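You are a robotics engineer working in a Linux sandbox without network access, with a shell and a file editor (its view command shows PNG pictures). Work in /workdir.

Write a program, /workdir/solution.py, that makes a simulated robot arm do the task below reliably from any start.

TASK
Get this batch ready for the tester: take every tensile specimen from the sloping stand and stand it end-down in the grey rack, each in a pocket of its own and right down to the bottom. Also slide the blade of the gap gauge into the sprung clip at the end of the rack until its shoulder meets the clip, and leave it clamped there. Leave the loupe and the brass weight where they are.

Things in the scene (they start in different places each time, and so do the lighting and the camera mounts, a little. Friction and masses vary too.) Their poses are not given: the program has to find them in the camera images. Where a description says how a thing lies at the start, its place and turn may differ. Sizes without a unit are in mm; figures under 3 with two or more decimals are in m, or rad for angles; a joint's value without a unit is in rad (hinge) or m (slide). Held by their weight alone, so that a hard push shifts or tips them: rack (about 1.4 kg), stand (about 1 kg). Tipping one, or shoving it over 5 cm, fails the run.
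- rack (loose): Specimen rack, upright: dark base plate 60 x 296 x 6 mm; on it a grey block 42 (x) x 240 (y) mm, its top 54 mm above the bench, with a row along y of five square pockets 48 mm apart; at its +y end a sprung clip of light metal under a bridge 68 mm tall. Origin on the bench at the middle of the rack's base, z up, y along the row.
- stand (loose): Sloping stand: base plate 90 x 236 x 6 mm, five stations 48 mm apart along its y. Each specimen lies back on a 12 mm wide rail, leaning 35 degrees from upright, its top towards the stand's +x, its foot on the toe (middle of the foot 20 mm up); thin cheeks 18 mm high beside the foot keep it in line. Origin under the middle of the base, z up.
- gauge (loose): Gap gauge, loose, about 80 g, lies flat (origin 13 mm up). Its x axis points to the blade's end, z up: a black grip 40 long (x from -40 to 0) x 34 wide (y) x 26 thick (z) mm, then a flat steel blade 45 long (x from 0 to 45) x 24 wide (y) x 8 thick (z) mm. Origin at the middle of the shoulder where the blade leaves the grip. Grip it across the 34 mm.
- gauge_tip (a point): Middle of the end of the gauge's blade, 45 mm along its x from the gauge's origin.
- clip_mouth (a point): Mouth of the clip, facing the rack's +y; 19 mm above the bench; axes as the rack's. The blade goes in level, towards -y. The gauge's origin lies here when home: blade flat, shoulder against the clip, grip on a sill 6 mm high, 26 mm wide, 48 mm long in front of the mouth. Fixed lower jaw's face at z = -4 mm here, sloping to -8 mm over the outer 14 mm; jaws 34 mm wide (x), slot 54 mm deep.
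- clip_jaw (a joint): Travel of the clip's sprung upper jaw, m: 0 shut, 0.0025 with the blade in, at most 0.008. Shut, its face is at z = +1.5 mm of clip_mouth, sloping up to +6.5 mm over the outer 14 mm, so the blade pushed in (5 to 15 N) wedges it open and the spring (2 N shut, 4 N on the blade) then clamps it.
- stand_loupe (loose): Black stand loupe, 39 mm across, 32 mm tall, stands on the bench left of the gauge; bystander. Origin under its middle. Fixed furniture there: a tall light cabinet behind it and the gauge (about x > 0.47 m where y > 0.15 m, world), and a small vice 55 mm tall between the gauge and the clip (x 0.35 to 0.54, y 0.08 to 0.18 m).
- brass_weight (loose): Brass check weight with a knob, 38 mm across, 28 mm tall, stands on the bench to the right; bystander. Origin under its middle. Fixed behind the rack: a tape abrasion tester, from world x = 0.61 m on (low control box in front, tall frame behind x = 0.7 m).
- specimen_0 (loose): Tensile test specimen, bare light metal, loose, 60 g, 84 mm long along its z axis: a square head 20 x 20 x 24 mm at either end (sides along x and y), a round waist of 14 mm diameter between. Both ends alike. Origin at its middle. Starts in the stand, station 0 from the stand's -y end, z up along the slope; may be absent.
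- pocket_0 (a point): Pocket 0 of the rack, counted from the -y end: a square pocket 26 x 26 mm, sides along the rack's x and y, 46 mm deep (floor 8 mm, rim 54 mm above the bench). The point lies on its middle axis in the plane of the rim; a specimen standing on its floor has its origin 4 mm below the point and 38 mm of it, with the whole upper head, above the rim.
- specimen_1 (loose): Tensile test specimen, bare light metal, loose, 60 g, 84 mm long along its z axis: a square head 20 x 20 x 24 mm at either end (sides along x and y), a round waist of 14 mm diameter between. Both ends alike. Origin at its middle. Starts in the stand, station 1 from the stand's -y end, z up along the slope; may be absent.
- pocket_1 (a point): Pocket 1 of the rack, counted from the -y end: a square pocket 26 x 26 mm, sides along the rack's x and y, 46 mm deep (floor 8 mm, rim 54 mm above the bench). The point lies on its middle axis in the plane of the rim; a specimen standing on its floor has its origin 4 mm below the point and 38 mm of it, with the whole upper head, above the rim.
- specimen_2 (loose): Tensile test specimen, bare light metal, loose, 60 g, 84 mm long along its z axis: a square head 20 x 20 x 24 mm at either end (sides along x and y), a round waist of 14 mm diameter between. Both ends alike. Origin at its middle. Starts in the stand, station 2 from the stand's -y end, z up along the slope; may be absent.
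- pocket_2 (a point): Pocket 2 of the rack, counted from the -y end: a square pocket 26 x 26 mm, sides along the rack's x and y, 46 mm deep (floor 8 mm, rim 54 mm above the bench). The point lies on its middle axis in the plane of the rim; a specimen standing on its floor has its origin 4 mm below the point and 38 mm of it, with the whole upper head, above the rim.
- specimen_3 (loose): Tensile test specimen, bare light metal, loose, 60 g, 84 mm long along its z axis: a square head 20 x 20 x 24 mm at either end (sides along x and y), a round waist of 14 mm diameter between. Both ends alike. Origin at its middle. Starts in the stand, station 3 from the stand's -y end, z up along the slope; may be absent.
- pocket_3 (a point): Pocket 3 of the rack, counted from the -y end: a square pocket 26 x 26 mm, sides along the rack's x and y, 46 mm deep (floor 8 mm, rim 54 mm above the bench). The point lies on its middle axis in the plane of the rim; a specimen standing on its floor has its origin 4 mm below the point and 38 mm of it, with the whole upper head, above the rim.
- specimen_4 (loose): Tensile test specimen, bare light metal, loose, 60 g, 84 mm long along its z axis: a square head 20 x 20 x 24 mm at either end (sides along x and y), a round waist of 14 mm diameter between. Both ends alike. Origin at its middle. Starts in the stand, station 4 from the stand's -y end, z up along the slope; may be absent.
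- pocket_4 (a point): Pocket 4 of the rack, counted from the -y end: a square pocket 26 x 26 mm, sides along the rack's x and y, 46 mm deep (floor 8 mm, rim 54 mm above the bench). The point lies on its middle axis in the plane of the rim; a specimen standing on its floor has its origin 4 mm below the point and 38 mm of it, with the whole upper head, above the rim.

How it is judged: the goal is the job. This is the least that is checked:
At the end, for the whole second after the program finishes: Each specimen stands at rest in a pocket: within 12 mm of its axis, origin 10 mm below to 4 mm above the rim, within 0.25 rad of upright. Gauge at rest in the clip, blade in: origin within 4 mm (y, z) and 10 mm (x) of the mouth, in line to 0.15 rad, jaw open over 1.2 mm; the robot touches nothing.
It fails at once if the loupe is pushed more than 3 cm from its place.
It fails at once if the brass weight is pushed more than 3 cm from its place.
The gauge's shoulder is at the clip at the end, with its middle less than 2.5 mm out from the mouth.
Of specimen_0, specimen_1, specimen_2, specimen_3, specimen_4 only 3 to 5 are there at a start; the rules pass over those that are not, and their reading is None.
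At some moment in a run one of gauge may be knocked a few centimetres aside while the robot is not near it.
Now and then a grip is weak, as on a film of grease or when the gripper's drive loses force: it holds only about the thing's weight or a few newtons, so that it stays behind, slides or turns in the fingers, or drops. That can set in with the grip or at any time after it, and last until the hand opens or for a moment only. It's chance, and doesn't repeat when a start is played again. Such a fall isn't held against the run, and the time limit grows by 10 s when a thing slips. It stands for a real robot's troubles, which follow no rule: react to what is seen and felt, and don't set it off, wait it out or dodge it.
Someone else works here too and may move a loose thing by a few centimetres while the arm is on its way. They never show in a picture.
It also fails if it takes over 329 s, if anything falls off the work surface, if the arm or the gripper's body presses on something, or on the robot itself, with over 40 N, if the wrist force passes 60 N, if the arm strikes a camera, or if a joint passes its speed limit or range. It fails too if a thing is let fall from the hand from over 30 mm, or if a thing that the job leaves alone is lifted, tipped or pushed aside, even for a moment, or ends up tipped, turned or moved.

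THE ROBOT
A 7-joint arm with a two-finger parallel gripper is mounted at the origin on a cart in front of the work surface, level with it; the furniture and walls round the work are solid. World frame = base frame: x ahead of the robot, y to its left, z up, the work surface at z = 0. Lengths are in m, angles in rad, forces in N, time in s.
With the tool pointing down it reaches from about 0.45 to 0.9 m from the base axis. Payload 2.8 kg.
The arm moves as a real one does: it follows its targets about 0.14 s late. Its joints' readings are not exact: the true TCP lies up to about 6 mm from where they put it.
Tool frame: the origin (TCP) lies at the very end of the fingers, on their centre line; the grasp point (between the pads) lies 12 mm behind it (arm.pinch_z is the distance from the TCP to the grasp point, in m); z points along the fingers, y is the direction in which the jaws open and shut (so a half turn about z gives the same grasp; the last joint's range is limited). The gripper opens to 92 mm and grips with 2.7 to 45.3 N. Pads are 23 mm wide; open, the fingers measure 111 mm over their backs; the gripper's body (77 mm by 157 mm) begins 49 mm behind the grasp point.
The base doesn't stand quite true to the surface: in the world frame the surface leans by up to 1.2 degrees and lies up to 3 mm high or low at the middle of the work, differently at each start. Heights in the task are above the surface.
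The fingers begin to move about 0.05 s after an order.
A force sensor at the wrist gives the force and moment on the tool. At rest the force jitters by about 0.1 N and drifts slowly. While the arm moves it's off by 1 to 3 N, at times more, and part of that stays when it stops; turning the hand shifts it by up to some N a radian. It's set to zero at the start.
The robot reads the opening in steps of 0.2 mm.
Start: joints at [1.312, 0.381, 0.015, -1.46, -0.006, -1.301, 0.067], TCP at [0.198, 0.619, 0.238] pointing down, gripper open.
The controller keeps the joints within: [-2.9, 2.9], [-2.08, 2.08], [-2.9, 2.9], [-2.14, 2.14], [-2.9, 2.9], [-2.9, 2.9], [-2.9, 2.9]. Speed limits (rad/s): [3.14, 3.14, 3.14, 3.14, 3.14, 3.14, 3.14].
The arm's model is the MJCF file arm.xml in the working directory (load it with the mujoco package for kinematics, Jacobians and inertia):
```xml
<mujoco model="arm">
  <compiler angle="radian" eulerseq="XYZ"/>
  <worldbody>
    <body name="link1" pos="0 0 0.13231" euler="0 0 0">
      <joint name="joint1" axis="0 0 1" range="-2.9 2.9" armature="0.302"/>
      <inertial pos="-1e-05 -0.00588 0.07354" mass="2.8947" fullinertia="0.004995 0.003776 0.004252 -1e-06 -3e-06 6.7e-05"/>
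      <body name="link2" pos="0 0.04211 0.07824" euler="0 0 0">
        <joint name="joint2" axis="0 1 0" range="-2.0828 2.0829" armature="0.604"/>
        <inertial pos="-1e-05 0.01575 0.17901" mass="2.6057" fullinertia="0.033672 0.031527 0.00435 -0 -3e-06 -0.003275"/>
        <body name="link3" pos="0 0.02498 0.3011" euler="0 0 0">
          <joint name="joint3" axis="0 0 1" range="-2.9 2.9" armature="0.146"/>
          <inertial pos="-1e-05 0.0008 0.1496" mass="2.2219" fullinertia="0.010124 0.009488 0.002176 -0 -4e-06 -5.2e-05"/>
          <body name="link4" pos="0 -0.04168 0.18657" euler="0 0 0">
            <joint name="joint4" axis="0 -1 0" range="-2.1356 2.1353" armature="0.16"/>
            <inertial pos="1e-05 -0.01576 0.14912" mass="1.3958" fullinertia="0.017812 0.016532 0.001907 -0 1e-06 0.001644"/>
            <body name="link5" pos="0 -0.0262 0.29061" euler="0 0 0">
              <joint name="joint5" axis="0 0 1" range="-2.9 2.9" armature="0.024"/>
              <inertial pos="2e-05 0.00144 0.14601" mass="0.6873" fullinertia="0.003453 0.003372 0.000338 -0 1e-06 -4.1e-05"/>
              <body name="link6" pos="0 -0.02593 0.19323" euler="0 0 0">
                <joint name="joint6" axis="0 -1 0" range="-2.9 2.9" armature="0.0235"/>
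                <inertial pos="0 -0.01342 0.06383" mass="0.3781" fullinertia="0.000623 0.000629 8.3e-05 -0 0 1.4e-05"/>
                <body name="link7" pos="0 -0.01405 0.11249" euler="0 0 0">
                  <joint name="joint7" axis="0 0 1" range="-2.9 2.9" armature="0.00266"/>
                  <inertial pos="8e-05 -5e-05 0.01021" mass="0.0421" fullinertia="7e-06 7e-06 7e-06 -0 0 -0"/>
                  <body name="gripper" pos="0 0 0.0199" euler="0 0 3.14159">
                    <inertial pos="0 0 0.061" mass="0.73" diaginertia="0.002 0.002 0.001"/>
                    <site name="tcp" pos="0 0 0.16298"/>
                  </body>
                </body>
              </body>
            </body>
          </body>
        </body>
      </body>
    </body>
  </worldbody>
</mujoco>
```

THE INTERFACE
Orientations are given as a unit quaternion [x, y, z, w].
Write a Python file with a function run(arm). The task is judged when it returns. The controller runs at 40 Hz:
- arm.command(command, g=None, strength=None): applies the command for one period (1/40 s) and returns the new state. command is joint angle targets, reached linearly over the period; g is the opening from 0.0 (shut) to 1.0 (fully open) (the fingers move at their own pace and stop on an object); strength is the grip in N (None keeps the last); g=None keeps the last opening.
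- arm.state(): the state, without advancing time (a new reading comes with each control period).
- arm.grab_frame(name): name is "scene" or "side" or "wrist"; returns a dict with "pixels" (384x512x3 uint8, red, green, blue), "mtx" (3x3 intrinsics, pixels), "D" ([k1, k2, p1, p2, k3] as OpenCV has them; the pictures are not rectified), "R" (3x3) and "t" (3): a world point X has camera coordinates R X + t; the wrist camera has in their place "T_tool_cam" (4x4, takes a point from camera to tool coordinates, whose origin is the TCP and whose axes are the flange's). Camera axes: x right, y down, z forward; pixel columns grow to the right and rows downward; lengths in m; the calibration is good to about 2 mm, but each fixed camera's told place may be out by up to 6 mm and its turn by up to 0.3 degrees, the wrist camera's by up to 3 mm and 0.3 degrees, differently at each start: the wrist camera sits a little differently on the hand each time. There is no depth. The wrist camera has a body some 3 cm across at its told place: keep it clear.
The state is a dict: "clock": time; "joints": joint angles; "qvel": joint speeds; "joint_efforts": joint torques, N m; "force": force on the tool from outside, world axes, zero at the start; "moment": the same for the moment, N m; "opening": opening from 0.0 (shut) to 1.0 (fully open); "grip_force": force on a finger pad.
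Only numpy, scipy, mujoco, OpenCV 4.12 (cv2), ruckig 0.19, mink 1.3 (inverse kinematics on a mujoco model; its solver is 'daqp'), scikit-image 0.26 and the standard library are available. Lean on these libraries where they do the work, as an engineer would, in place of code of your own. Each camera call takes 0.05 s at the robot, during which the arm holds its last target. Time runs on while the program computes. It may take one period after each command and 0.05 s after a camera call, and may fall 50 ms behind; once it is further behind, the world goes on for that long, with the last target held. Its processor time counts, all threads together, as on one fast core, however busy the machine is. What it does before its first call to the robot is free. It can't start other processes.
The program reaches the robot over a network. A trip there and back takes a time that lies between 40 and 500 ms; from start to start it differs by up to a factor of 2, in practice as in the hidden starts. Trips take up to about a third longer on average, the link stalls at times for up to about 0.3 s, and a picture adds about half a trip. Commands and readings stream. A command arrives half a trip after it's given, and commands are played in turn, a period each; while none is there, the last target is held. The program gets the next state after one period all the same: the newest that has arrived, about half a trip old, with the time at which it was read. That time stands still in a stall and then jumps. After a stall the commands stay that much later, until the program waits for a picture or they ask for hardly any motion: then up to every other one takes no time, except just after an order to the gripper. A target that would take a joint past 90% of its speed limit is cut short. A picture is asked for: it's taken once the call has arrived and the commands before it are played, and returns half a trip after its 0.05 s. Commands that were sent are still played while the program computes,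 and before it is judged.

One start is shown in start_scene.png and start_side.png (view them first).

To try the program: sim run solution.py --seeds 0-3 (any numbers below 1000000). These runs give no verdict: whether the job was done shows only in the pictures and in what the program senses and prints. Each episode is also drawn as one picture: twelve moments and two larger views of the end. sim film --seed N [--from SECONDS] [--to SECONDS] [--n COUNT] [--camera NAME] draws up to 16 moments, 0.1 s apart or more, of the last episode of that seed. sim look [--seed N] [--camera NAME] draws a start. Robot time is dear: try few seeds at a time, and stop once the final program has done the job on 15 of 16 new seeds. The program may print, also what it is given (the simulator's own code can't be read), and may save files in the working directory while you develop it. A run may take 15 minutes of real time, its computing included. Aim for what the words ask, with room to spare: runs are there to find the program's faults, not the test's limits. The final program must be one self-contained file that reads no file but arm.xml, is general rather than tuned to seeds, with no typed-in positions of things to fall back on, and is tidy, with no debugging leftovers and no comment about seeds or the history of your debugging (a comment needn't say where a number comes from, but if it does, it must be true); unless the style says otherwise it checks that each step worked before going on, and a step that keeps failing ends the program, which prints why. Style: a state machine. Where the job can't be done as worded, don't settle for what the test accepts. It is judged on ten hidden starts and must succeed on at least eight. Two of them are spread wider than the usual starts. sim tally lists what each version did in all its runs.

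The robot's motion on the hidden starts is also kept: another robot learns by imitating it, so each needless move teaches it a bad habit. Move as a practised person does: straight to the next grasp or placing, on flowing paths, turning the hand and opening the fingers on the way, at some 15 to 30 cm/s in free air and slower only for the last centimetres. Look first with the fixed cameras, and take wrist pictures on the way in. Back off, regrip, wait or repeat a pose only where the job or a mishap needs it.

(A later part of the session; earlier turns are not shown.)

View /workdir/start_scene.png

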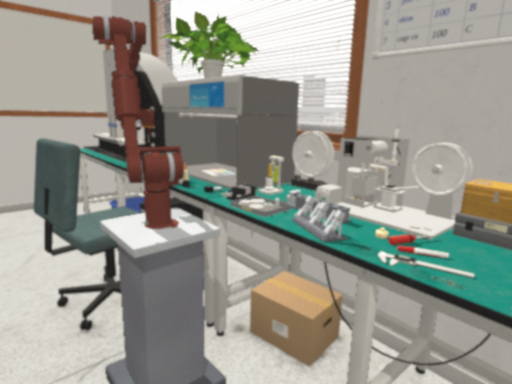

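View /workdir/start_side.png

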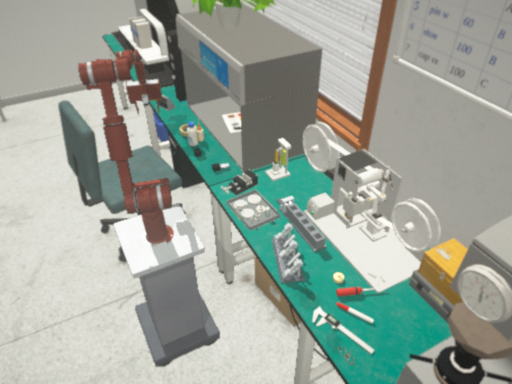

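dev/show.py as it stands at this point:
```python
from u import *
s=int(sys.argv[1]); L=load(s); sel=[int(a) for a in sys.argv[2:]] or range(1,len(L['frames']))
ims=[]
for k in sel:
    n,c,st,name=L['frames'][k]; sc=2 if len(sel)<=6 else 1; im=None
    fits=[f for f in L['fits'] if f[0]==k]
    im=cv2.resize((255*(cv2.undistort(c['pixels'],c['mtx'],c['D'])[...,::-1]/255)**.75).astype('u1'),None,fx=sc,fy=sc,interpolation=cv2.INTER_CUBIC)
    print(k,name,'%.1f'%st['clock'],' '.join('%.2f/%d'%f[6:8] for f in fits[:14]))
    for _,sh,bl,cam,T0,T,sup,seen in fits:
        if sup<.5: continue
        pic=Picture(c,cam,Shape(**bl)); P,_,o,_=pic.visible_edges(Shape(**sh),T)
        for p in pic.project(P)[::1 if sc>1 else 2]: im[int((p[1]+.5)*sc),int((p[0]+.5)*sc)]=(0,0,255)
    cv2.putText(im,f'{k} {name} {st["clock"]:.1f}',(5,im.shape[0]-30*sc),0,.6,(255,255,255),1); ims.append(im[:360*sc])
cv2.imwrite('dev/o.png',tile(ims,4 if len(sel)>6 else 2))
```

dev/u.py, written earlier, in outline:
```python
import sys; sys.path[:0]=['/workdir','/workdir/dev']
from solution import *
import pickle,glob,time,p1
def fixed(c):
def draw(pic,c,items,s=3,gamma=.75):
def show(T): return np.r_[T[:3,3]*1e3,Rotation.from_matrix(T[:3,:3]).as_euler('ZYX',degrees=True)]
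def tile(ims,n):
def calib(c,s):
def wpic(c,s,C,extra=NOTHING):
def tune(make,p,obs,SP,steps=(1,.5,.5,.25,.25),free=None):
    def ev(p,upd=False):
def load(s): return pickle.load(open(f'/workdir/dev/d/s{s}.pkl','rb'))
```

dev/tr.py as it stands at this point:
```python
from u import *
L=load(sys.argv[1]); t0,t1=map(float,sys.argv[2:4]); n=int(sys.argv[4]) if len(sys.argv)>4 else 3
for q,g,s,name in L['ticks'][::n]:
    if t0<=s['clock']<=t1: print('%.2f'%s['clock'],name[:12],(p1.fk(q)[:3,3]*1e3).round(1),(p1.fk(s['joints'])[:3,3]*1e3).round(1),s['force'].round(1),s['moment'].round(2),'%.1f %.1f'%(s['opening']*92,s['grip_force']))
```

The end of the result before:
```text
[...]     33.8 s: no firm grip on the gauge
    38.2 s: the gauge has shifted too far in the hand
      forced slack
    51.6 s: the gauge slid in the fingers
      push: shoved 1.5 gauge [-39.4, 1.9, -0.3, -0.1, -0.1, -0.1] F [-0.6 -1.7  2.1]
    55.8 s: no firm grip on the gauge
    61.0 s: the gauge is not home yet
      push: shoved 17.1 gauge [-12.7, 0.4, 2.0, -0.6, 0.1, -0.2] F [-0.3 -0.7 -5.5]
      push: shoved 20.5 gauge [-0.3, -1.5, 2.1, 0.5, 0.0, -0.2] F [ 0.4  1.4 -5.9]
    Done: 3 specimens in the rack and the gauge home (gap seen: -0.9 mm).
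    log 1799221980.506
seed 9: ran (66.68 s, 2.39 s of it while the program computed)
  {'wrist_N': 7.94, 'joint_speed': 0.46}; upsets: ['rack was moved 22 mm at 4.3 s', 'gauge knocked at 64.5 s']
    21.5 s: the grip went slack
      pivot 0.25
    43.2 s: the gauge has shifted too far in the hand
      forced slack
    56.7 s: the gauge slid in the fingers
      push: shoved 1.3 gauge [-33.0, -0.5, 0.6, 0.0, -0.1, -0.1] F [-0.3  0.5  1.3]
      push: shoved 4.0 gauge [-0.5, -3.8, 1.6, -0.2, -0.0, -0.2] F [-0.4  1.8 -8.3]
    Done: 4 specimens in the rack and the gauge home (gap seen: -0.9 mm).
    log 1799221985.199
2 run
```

```bash
cd /workdir && python dev/show.py 7 8 9 10 11 12 13 14 15 16 17 | cut -c1-120;  cp dev/o.png dev/o2.png; python dev/show.py 9 9 10 11 12 13 14 15 16 | cut -c1-120; python - <<'E'
import sys; sys.path.insert(0,'dev')
from u import *
for s in (7,9):
  for n in load(s)['notes']:
    d=n[3]
    if n[1]>30: print(s,n[0],'%.1f'%n[1],show(d['held']), 'g',show(inv(d['rack']@HOME)@d['gauge']),d['trim'])
a=cv2.imread('dev/o.png');b=cv2.imread('dev/o2.png');cv2.imwrite('dev/o.png',np.vstack([b,a]))
E
python dev/tr.py 7 14.6 16.2 2;python dev/tr.py 7 32.2 34.2 4; python dev/tr.py 7 55 56.2 3; python dev/tr.py 7 59 61 2
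```

View /workdir/dev/o.png

```text
8 aim_gauge 38.2 0.29/718 0.40/586 0.44/588 0.46/581 0.44/579
9 approach_gauge 43.1 0.86/429 0.87/429
10 aim_gauge 48.4 0.79/709 0.79/709 0.79/709 0.79/709 0.79/715 0.91/823 0.91/823
11 check_push 51.6 0.71/1415 0.70/1416 0.94/159 0.00/0 0.57/123
12 approach_gauge 53.5 0.82/723 0.82/723 0.91/375 0.91/375
13 approach_gauge 57.5 0.87/731 0.87/731 0.94/379 0.94/379
14 check_push 61.0 0.52/1325 0.44/1252 0.72/448 0.67/377 0.52/391
15 check_push 62.1 0.41/1341 0.55/1344 0.71/251 0.64/222 0.62/279
16 inspect 65.2 0.74/1627 0.74/1626 1.00/98 0.17/98 0.62/97 0.52/98 1.00/98 0.68/97 0.31/97 0.68/97 0.52/98 1.00/97 1.00
9 approach_gauge 37.2 0.99/429 0.99/429
10 aim_gauge 43.2 0.45/650 0.77/687 0.78/686 0.58/674 0.62/633
11 approach_gauge 48.9 0.96/424 0.95/424
12 aim_gauge 53.6 0.79/656 0.79/656 0.79/655 0.79/656 0.78/655 0.96/827 0.96/827
13 check_push 56.7 0.70/1442 0.70/1438 0.57/121 0.57/121 0.54/115
14 approach_gauge 58.7 0.88/834 0.88/834 0.93/360 0.93/360
15 check_push 62.1 0.55/1354 0.57/1353 0.93/161 0.68/183 0.87/119
16 inspect 65.1 0.86/1611 0.85/1615 1.00/98 1.00/98 1.00/98 1.00/98 1.00/98 0.92/98 0.89/97 0.94/97 0.90/98 0.89/98 1.00
7 grasp_gauge 30.8 [  20.   -0.   -5.    0.    0. -180.] g [-449.7  -191.55   -1.72  116.03    0.43    0.17] 0.0
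7 carry_gauge 35.4 [  20.   -0.   -5.    0.    0. -180.] g [-449.7  -191.55   -1.72  116.03    0.43    0.17] 0.0
7 aim_gauge 37.7 [  20.   -0.   -5.    0.    0. -180.] g [-449.7  -191.55   -1.72  116.03    0.43    0.17] 0.0
7 put_gauge_back 38.2 [  20.   -0.   -5.    0.    0. -180.] g [-449.7  -191.55   -1.72  116.03    0.43    0.17] 0.0
7 approach_gauge 41.7 [  20.   -0.   -5.    0.    0. -180.] g [-454.93 -187.33   -0.79   73.43    0.43   -0.26] 0.0
7 grasp_gauge 43.1 [ 20.   0.  -5.   0.   0. 180.] g [-454.93 -187.33   -0.79   73.43    0.43   -0.26] 0.0
7 lift_gauge 45.4 [ 20.   0.  -5.   0.   0. 180.] g [-454.93 -187.33   -0.79   73.43    0.43   -0.26] 0.0
7 aim_gauge 47.9 [ 19.51  -0.    -4.74  -0.09  -0.07 179.97] g [-454.82 -192.2    -2.     73.57    0.58   -0.43] 0.0
7 enter_clip 48.4 [ 19.51  -0.    -4.74  -0.09  -0.07 179.97] g [-454.82 -192.2    -2.     73.57    0.58   -0.43] 0.0
7 push_home 50.0 [ 19.51  -0.    -4.74  -0.09  -0.07 179.97] g [-454.82 -192.2    -2.     73.57    0.58   -0.43] 0.0
7 check_push 51.0 [-21.29  -0.65  -4.79  -0.04  -0.07 179.97] g [-39.41   1.94  -0.29  -0.09  -0.05  -0.08] 0.0
7 approach_gauge 51.9 [-21.29  -0.65  -4.79  -0.04  -0.07 179.97] g [-41.47   1.05  -2.19  -0.37  -0.21  -0.26] 0.0
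7 grasp_gauge 53.5 [-21.29  -0.65  -4.79  -0.04  -0.07 179.97] g [-41.47   1.05  -2.19  -0.37  -0.21  -0.26] 0.0
7 approach_gauge 56.0 [-21.29  -0.65  -4.79  -0.04  -0.07 179.97] g [-41.59   0.42  -2.11  -0.38  -0.3   -0.41] 0.0
7 grasp_gauge 57.5 [  20.   -0.   -5.    0.    0. -180.] g [-41.59   0.42  -2.11  -0.38  -0.3   -0.41] 0.0
7 finish_push 59.4 [  20.   -0.   -5.    0.    0. -180.] g [-41.59   0.42  -2.11  -0.38  -0.3   -0.41] 1.0
7 push_home 59.4 [  20.   -0.   -5.    0.    0. -180.] g [-41.59   0.42  -2.11  -0.38  -0.3   -0.41] 1.0
7 check_push 60.5 [ 19.74   0.2   -5.01  -0.15  -0.01 179.94] g [-12.7    0.37   1.98  -0.62   0.06  -0.19] 1.0
7 finish_push 61.0 [ 19.74   0.2   -5.01  -0.15  -0.01 179.94] g [-12.7    0.37   1.98  -0.62   0.06  -0.19] 1.0
7 check_push 61.6 [ 19.51   0.2   -4.98  -0.23  -0.   179.85] g [-0.31 -1.46  2.07  0.49  0.01 -0.15] 1.0
7 choose_work 62.5 [ 19.51   0.2   -4.98  -0.23  -0.   179.85] g [-0.31 -1.46  2.07  0.49  0.01 -0.15] 1.0
7 inspect 62.5 [ 19.51   0.2   -4.98  -0.23  -0.   179.85] g [ 0.95 -1.07  0.05  0.32 -0.   -0.  ] 1.0
9 aim_specimen 30.8 [ -0.32  -0.16  18.19  -0.    -0.03 179.93] g [-475.83 -130.19    1.93   74.42   -0.3     1.22] 0.0
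9 insert_specimen 31.2 [ -0.32  -0.16  18.19  -0.    -0.03 179.93] g [-475.83 -130.19    1.93   74.42   -0.3     1.22] 0.0
9 choose_work 33.1 [ -0.32  -0.16  18.19  -0.    -0.03 179.93] g [-475.83 -130.19    1.93   74.42   -0.3     1.22] 0.0
9 approach_gauge 33.1 [ -0.32  -0.16  18.19  -0.    -0.03 179.93] g [-469.61 -114.97    0.5    81.72   -0.37    0.97] 0.0
9 grasp_gauge 37.2 [  20.    0.   -5.    0.    0. -180.] g [-469.61 -114.97    0.5    81.72   -0.37    0.97] 0.0
9 carry_gauge 40.5 [  20.    0.   -5.    0.    0. -180.] g [-469.61 -114.97    0.5    81.72   -0.37    0.97] 0.0
9 aim_gauge 42.8 [  20.77    0.06  -10.68    0.13   14.82 -179.99] g [-469.61 -114.97    0.5    81.72   -0.37    0.97] 0.0
9 put_gauge_back 43.2 [  20.77    0.06  -10.68    0.13   14.82 -179.99] g [-469.61 -114.97    0.5    81.72   -0.37    0.97] 0.0
9 approach_gauge 47.2 [  20.77    0.06  -10.68    0.13   14.82 -179.99] g [-469.01 -112.3     0.41   81.32   -0.31    0.83] 0.0
9 grasp_gauge 48.9 [  20.    0.   -5.    0.    0. -180.] g [-469.01 -112.3     0.41   81.32   -0.31    0.83] 0.0
9 lift_gauge 50.7 [  20.    0.   -5.    0.    0. -180.] g [-469.01 -112.3     0.41   81.32   -0.31    0.83] 0.0
9 aim_gauge 53.2 [ 19.06   0.05  -5.     0.17  -0.37 179.94] g [-469.34 -114.04   -0.24   81.37   -0.31    0.84] 0.0
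9 enter_clip 53.6 [ 19.06   0.05  -5.     0.17  -0.37 179.94] g [-469.34 -114.04   -0.24   81.37   -0.31    0.84] 0.0
9 push_home 55.2 [ 19.06   0.05  -5.     0.17  -0.37 179.94] g [-469.34 -114.04   -0.24   81.37   -0.31    0.84] 0.0
9 check_push 56.2 [-17.84  -0.06  -5.27   0.18  -0.37 179.94] g [-32.97  -0.54   0.6    0.    -0.06  -0.14] 0.0
9 approach_gauge 57.0 [-17.84  -0.06  -5.27   0.18  -0.37 179.94] g [-39.89  -0.56  -0.47   0.1   -0.01  -0.19] 0.0
9 grasp_gauge 58.7 [  20.    0.   -5.    0.    0. -180.] g [-39.89  -0.56  -0.47   0.1   -0.01  -0.19] 0.0
9 finish_push 60.5 [  20.    0.   -5.    0.    0. -180.] g [-39.89  -0.56  -0.47   0.1   -0.01  -0.19] 1.0
9 push_home 60.5 [  20.    0.   -5.    0.    0. -180.] g [-39.89  -0.56  -0.47   0.1   -0.01  -0.19] 1.0
9 check_push 61.5 [  19.24    0.02   -5.01   -0.04   -0.   -179.99] g [-0.46 -3.84  1.55 -0.19 -0.02 -0.22] 1.0
9 choose_work 62.4 [  19.24    0.02   -5.01   -0.04   -0.   -179.99] g [-0.46 -3.84  1.55 -0.19 -0.02 -0.22] 1.0
9 inspect 62.4 [  19.24    0.02   -5.01   -0.04   -0.   -179.99] g [ 0.91 -3.76 -0.03 -0.43  0.    0.  ] 1.0
14.64 grasp_specim [ 438.5 -341.    68.6] [ 438.9 -341.    69.6] [ 0.4 -3.2 -1.8] [-0.11 -0.34  0.01] 20.8 0.0
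14.70 grasp_specim [ 438.5 -341.    68.6] [ 438.9 -341.    69.6] [ 0.5 -3.1 -1. ] [-0.08 -0.3   0.01] 20.0 18.0
14.75 grasp_specim [ 438.5 -341.    68.6] [ 438.9 -341.    69.6] [ 0.4 -3.  -1. ] [-0.11 -0.3   0.  ] 20.0 18.0
14.80 lift_specime [ 438.5 -341.    68.7] [ 438.9 -341.    69.6] [ 0.5 -3.1 -1.1] [-0.1  -0.31 -0.01] 20.0 18.0
14.85 lift_specime [ 438.6 -341.    68.9] [ 438.9 -341.    69.6] [ 0.4 -2.9 -1.1] [-0.07 -0.27 -0.01] 20.0 10.1
14.89 lift_specime [ 438.8 -341.    69.4] [ 438.9 -341.    69.5] [ 0.5 -3.  -1.2] [-0.08 -0.33 -0.01] 20.0 2.4
14.93 regrip_speci [ 438.9 -341.    69.5] [ 438.9 -341.    69.5] [ 0.4 -3.1 -1.1] [-0.1  -0.34 -0.01] 20.0 1.4
15.00 regrip_speci [ 438.7 -341.    69.2] [ 438.8 -341.    69.3] [ 0.4 -3.2 -1.5] [-0.12 -0.35  0.01] 20.0 1.2
15.03 regrip_speci [ 438.5 -341.    68.8] [ 438.8 -341.    69.2] [ 0.3 -3.3 -1.5] [-0.12 -0.35  0.02] 20.0 1.2
15.10 regrip_speci [ 438.5 -341.    68.6] [ 438.8 -341.    69.2] [ 0.3 -3.2 -1.7] [-0.13 -0.36  0.02] 20.0 1.2
15.15 regrip_speci [ 438.5 -341.    68.6] [ 438.8 -341.    69.2] [ 0.4 -3.1 -1.7] [-0.13 -0.36  0.01] 20.0 1.2
15.20 regrip_speci [ 438.5 -341.    68.6] [ 438.8 -341.    69.2] [ 0.5 -3.2 -1.7] [-0.12 -0.34  0.02] 20.0 1.2
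15.22 regrip_speci [ 438.5 -341.    68.6] [ 438.8 -341.    69.2] [ 0.6 -3.3 -1.6] [-0.11 -0.35  0.02] 20.0 1.2
15.30 regrip_speci [ 438.5 -341.    68.6] [ 438.7 -341.    69. ] [ 0.6 -3.4 -1.3] [-0.11 -0.35  0.01] 20.4 0.0
15.34 regrip_speci [ 438.5 -341.    68.6] [ 438.7 -340.9   68.9] [ 0.6 -3.2 -1.5] [-0.1  -0.35 -0.  ] 25.7 0.0
15.40 regrip_speci [ 438.5 -341.    68.6] [ 438.7 -340.9   68.7] [ 0.3 -3.1 -1.5] [-0.11 -0.35  0.01] 30.9 0.0
15.43 regrip_speci [ 438.5 -341.    68.6] [ 438.7 -340.9   68.7] [ 0.4 -3.1 -1.6] [-0.11 -0.35  0.  ] 31.9 0.0
15.50 regrip_speci [ 438.5 -341.    68.6] [ 438.6 -340.9   68.7] [ 0.4 -3.2 -1.6] [-0.11 -0.35 -0.  ] 32.7 0.0
15.55 regrip_speci [ 438.5 -341.    68.6] [ 438.6 -340.9   68.6] [ 0.5 -3.3 -1.5] [-0.1  -0.35  0.  ] 32.9 0.0
15.60 regrip_speci [ 438.5 -341.    68.6] [ 438.6 -340.9   68.6] [ 0.3 -3.2 -1.6] [-0.11 -0.34  0.01] 31.1 0.0
15.62 regrip_speci [ 438.5 -341.    68.6] [ 438.6 -340.9   68.6] [ 0.5 -3.3 -1.6] [-0.11 -0.35  0.02] 27.3 0.0
15.69 regrip_speci [ 438.5 -341.    68.6] [ 438.6 -340.9   68.6] [ 0.4 -3.2 -1.6] [-0.1  -0.36  0.02] 20.0 18.0
15.75 regrip_speci [ 438.5 -341.    68.6] [ 438.6 -340.9   68.6] [ 0.5 -3.3 -1.6] [-0.1  -0.36 -0.01] 20.0 18.0
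15.80 lift_specime [ 438.5 -341.    68.6] [ 438.6 -340.9   68.6] [ 0.5 -3.2 -1.7] [-0.12 -0.36  0.02] 20.0 18.0
15.85 lift_specime [ 438.5 -341.    68.7] [ 438.6 -340.9   68.6] [ 0.5 -3.1 -1.6] [-0.11 -0.34  0.01] 20.0 18.0
15.90 lift_specime [ 438.7 -341.    69.2] [ 438.6 -340.9   68.6] [ 0.5 -3.2 -1.5] [-0.11 -0.36  0.  ] 20.0 18.0
15.95 lift_specime [ 439.1 -341.    70.2] [ 438.6 -340.9   68.6] [ 0.5 -3.2 -1.5] [-0.11 -0.36  0.01] 20.0 18.0
16.00 lift_specime [ 440.  -341.    72.2] [ 438.6 -340.9   68.6] [ 0.5 -3.2 -1.5] [-0.12 -0.34 -0.  ] 20.0 18.0
16.04 lift_specime [ 441.3 -341.    75.7] [ 438.6 -340.9   68.6] [ 0.5 -3.1 -1.4] [-0.11 -0.34  0.01] 20.0 18.0
16.10 lift_specime [ 443.3 -341.1   81. ] [ 438.6 -340.9   68.6] [ 0.3 -3.2 -1.5] [-0.11 -0.35  0.01] 20.0 18.0
16.15 lift_specime [ 445.9 -341.1   88.4] [ 438.6 -340.9   68.6] [ 0.6 -3.2 -1.4] [-0.11 -0.35  0.01] 20.0 18.0
16.19 lift_specime [ 449.1 -341.1   97.8] [ 438.5 -340.8   68.7] [ 1.  -3.1 -2.2] [-0.12 -0.46  0.01] 20.0 18.0
32.26 grasp_gauge [337.5 312.4  34.6] [340.1 252.9  26.7] [-0.4 -2.8 -0. ] [-0.09  0.07 -0.03] 44.9 0.0
32.37 grasp_gauge [344.  355.6  58.2] [340.9 257.1  28.4] [-1.4 -3.2  1.1] [-0.08  0.11 -0.02] 44.9 0.0
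32.47 grasp_gauge [351.5 376.2  70.1] [342.4 282.7  28.6] [ 0.9 -2.1 -0.4] [-0.25  0.05 -0.04] 44.9 0.0
32.57 grasp_gauge [355.5 384.9  67.9] [340.  332.7  42. ] [-4.6  2.9 -2.9] [0.17 0.36 0.12] 44.9 0.0
32.66 grasp_gauge [359.1 387.   60.3] [345.2 361.1  57.5] [-1.7 -1.2  2.6] [-0.05  0.23  0.03] 44.9 0.0
32.77 grasp_gauge [361.7 387.   52.8] [350.  380.   65.3] [-1.8 -2.1  0.5] [-0.12  0.26  0.02] 44.9 0.0
32.87 grasp_gauge [363.8 386.9  47.4] [354.1 386.8  62.9] [-1.1 -1.9  0.9] [-0.16  0.23  0.  ] 44.9 0.0
32.97 grasp_gauge [364.9 386.9  43.8] [358.  388.4  56.5] [-0.8 -1.6  0.7] [-0.2   0.26 -0.02] 44.9 0.0
33.05 grasp_gauge [365.5 386.8  41.5] [361.4 388.   51.6] [-2.2 -1.9  0.7] [-0.19  0.28 -0.01] 44.9 0.0
33.17 grasp_gauge [365.6 386.8  40.8] [364.9 385.8  46.3] [-0.9 -2.8  0.2] [-0.21  0.26 -0.01] 44.9 0.0
33.27 grasp_gauge [365.6 386.8  40.7] [365.7 386.   43.2] [-0.8 -2.9  0.5] [-0.18  0.25 -0.01] 44.9 0.0
33.37 grasp_gauge [365.6 386.8  40.7] [365.9 386.3  41.6] [-0.6 -2.7  0.6] [-0.19  0.24 -0.01] 44.9 0.0
33.47 grasp_gauge [365.6 386.8  40.7] [365.8 386.6  41.1] [-0.6 -2.6  0.7] [-0.19  0.25 -0.01] 44.7 0.0
33.57 grasp_gauge [365.6 386.8  40.7] [365.7 386.8  41. ] [-0.8 -2.7  1. ] [-0.19  0.25 -0.01] 27.1 0.0
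33.66 grasp_gauge [365.6 386.8  40.7] [365.7 386.8  40.9] [-0.8 -2.6  0.7] [-0.18  0.25 -0.01] 6.3 0.0
33.77 grasp_gauge [365.6 386.8  40.7] [365.7 386.8  40.9] [-0.8 -2.5  0.8] [-0.19  0.25 -0.01] 0.6 0.0
33.87 grasp_gauge [365.6 386.8  40.7] [365.7 386.8  40.9] [-0.9 -2.6  0.9] [-0.2   0.25 -0.02] 0.4 0.0
33.96 grasp_gauge [365.6 386.8  40.7] [365.8 386.8  40.9] [-0.9 -2.6  0.8] [-0.19  0.25 -0.01] 0.4 0.0
34.07 grasp_gauge [365.6 386.8  40.7] [365.8 386.8  40.9] [-0.9 -2.6  0.9] [-0.2   0.24 -0.02] 3.4 0.0
34.17 grasp_gauge [366.4 387.7  41. ] [365.8 386.7  40.9] [-0.9 -2.7  0.8] [-0.2   0.26 -0.02] 24.3 0.0
55.07 grasp_gauge [562.7 -88.   15.6] [562.6 -88.2  18. ] [-4.7 -3.4 -0.3] [-0.1   0.11 -0.07] 44.9 0.0
55.15 grasp_gauge [562.7 -88.   15.6] [562.8 -88.2  17.1] [-4.1 -3.8 -0.4] [-0.1   0.1  -0.08] 44.9 0.0
55.22 grasp_gauge [562.7 -88.   15.6] [562.8 -88.1  16.4] [-4.3 -3.3 -0.2] [-0.11  0.1  -0.07] 44.9 0.0
55.30 grasp_gauge [562.7 -88.   15.6] [562.7 -88.   15.9] [-4.2 -3.5 -0.1] [-0.12  0.11 -0.07] 37.8 0.0
55.37 grasp_gauge [562.7 -88.   15.6] [562.7 -88.   15.8] [-4.2 -3.4  0.2] [-0.1   0.11 -0.07] 34.0 35.0
55.39 grasp_gauge [562.7 -88.   15.6] [562.7 -88.   15.8] [-4.3 -3.1  0.5] [-0.11  0.12 -0.07] 34.0 35.0
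55.52 grasp_gauge [562.7 -88.   15.6] [562.8 -88.   15.8] [-4.3 -3.2  0.2] [-0.1   0.11 -0.08] 34.0 11.1
55.60 grasp_gauge [562.7 -88.   15.6] [562.8 -88.   15.7] [-4.2 -3.2 -0.1] [-0.11  0.11 -0.06] 34.2 2.3
55.67 grasp_gauge [562.7 -88.   15.6] [562.8 -88.   15.7] [-4.2 -3.3  0. ] [-0.11  0.1  -0.08] 34.2 2.1
55.75 grasp_gauge [562.7 -88.   15.6] [562.8 -88.   15.6] [-4.2 -3.3 -0.1] [-0.11  0.1  -0.07] 34.2 2.1
55.83 grasp_gauge [562.7 -88.   15.6] [562.8 -88.   15.6] [-4.2 -3.1 -0.1] [-0.12  0.07 -0.07] 34.2 2.1
55.90 grasp_gauge [562.7 -88.   15.6] [562.8 -88.   15.6] [-4.2 -3.3 -0.1] [-0.11  0.09 -0.07] 34.2 2.1
55.96 grasp_gauge [562.7 -88.   15.6] [562.8 -88.   15.6] [-4.1 -3.3  0. ] [-0.1   0.09 -0.07] 34.2 2.1
56.05 grasp_gauge [562.7 -88.   15.6] [562.6 -88.   15.5] [-4.4 -3.3 -0.1] [-0.1   0.12 -0.08] 40.4 0.0
56.12 approach_gau [562.7 -88.   15.8] [562.5 -88.   15.5] [-4.3 -3.2 -0.2] [-0.1   0.1  -0.06] 43.9 0.0
56.20 approach_gau [562.7 -88.   17.7] [562.5 -88.   15.5] [-4.2 -3.2 -0.1] [-0.08  0.12 -0.07] 44.7 0.0
59.01 grasp_gauge [562.9 -87.2  15.5] [562.9 -87.3  18.8] [-3.9 -3.   0. ] [-0.1   0.12 -0.08] 44.9 0.0
59.06 grasp_gauge [562.9 -87.2  15.5] [562.9 -87.3  17.5] [-4.  -2.6 -0.3] [-0.11  0.12 -0.07] 44.9 0.0
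59.11 grasp_gauge [562.9 -87.2  15.5] [562.9 -87.3  16.6] [-4.3 -2.8 -0.2] [-0.11  0.11 -0.07] 44.9 0.0
59.16 grasp_gauge [562.9 -87.2  15.5] [563.  -87.2  16.1] [-4.4 -3.4 -0.1] [-0.1   0.11 -0.06] 44.9 0.0
59.20 grasp_gauge [562.9 -87.2  15.5] [563.  -87.2  15.9] [-4.3 -3.4  0. ] [-0.12  0.11 -0.08] 43.9 0.0
59.25 grasp_gauge [562.9 -87.2  15.5] [563.  -87.2  15.8] [-4.4 -3.3  0.1] [-0.11  0.11 -0.09] 36.2 0.0
59.31 grasp_gauge [562.9 -87.2  15.5] [562.9 -87.2  15.8] [-4.7 -3.4  0.7] [-0.09  0.11 -0.07] 34.0 35.0
59.35 grasp_gauge [562.9 -87.2  15.5] [562.9 -87.2  15.8] [-4.5 -3.3  0.5] [-0.1   0.12 -0.07] 34.0 35.0
59.41 push_home [562.9 -87.2  15.5] [562.9 -87.2  15.8] [-4.4 -3.3  0.6] [-0.09  0.11 -0.08] 34.0 35.0
59.46 push_home [562.9 -87.2  15.5] [562.9 -87.2  15.8] [-4.5 -3.2  0.7] [-0.09  0.12 -0.06] 34.0 35.0
59.51 push_home [562.9 -87.2  15.6] [562.9 -87.2  15.8] [-4.5 -3.2  0.5] [-0.08  0.11 -0.07] 34.0 35.0
59.56 push_home [562.8 -87.2  15.9] [562.9 -87.2  15.8] [-4.5 -3.3  0.7] [-0.11  0.12 -0.08] 34.0 35.0
59.60 push_home [562.8 -87.3  16.2] [562.9 -87.2  15.8] [-4.5 -3.2  1.1] [-0.1   0.12 -0.08] 34.0 35.0
59.66 push_home [562.7 -87.4  16.7] [562.9 -87.2  15.8] [-4.5 -3.2  1.2] [-0.09  0.12 -0.08] 34.0 35.0
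59.71 push_home [562.6 -87.4  17.3] [562.9 -87.2  15.8] [-4.5 -3.4  1.1] [-0.13  0.12 -0.07] 34.0 35.0
59.76 push_home [562.6 -87.5  17.9] [562.9 -87.2  15.8] [-4.5 -3.5  1.2] [-0.17  0.12 -0.08] 34.0 35.0
59.81 push_home [562.5 -87.6  18.5] [562.9 -87.2  15.7] [-4.5 -3.7  2. ] [-0.22  0.11 -0.08] 34.0 35.0
59.86 push_home [562.4 -87.6  19. ] [562.9 -87.2  15.7] [-4.5 -4.1  2.7] [-0.3   0.11 -0.07] 34.0 35.0
59.91 push_home [562.3 -87.7  19.5] [562.9 -87.2  15.7] [-4.4 -3.8  2.6] [-0.28  0.12 -0.06] 34.0 35.0
59.96 push_home [562.3 -87.7  19.8] [562.8 -87.1  15.8] [-4.  -3.1  0.4] [-0.16  0.05 -0.07] 34.0 35.0
60.01 push_home [562.3 -87.8  20. ] [562.2 -86.7  15.9] [-4.5 -3.  -1.1] [-0.11  0.11 -0.08] 34.0 35.0
60.06 push_home [562.3 -87.8  20.1] [561.7 -86.2  16.2] [-4.3 -2.8 -1.4] [-0.06  0.11 -0.07] 34.0 35.0
60.11 push_home [562.3 -87.8  20.1] [561.6 -86.3  16.7] [-4.6 -3.  -2.7] [ 0.07  0.1  -0.06] 34.0 35.0
60.14 push_home [562.3 -87.9  20.1] [561.5 -86.2  16.9] [-4.3 -2.8 -3.7] [ 0.17  0.06 -0.04] 34.0 35.0
60.21 push_home [562.2 -90.   20.1] [561.5 -86.3  17.6] [-3.7 -2.1 -4. ] [ 0.27  0.02 -0.04] 34.0 35.0
60.25 push_home [561.8 -97.5  20. ] [561.5 -86.3  18. ] [-4.1 -1.9 -4.5] [ 0.35  0.03 -0.05] 34.0 35.0
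60.30 push_home [ 561.2 -110.    19.8] [561.5 -86.3  18.3] [-4.3 -1.5 -4.8] [ 0.44  0.04 -0.05] 34.0 35.0
60.36 push_home [ 560.7 -122.4   19.6] [561.5 -86.3  18.6] [-4.2 -1.  -5. ] [ 0.5   0.06 -0.06] 34.0 35.0
60.41 push_home [ 560.3 -129.6   19.4] [561.4 -86.7  18.7] [-4.   0.3 -5. ] [ 0.63  0.05 -0.06] 34.0 35.0
60.44 push_home [ 560.2 -131.6   19.4] [561.1 -88.   18.6] [-4.5  1.2 -5.1] [ 0.73  0.04 -0.06] 34.0 35.0
60.51 check_push [ 560.2 -131.7   19.4] [559.3 -95.5  18.7] [-3.7  2.1 -7. ] [ 1.04  0.   -0.05] 34.0 35.0
60.52 check_push [ 560.2 -131.7   19.4] [558.9 -96.9  18.8] [-3.9  1.8 -7.6] [ 1.08  0.   -0.06] 34.0 35.0
60.52 check_push [ 560.2 -131.7   19.4] [558.9 -96.9  18.8] [-3.9  1.8 -7.6] [ 1.08  0.   -0.06] 34.0 35.0
60.52 check_push [ 560.2 -131.7   19.4] [558.9 -96.9  18.8] [-3.9  1.8 -7.6] [ 1.08  0.   -0.06] 34.0 35.0
60.71 check_push [ 560.2 -131.7   19.4] [ 556.2 -129.8   18.8] [-4.9 -2.9 -8.4] [ 0.51  0.15 -0.09] 34.0 35.0
60.75 check_push [ 560.2 -131.7   19.4] [ 556.5 -131.4   18.8] [-4.7 -2.  -8.2] [ 0.46  0.08 -0.09] 34.0 35.0
Traceback (most recent call last):
  File "/workdir/dev/show.py", line 5, in <module>
    n,c,st,name=L['frames'][k]; sc=2 if len(sel)<=6 else 1; im=None
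                ~~~~~~~~~~~^^^
IndexError: list index out of range
```

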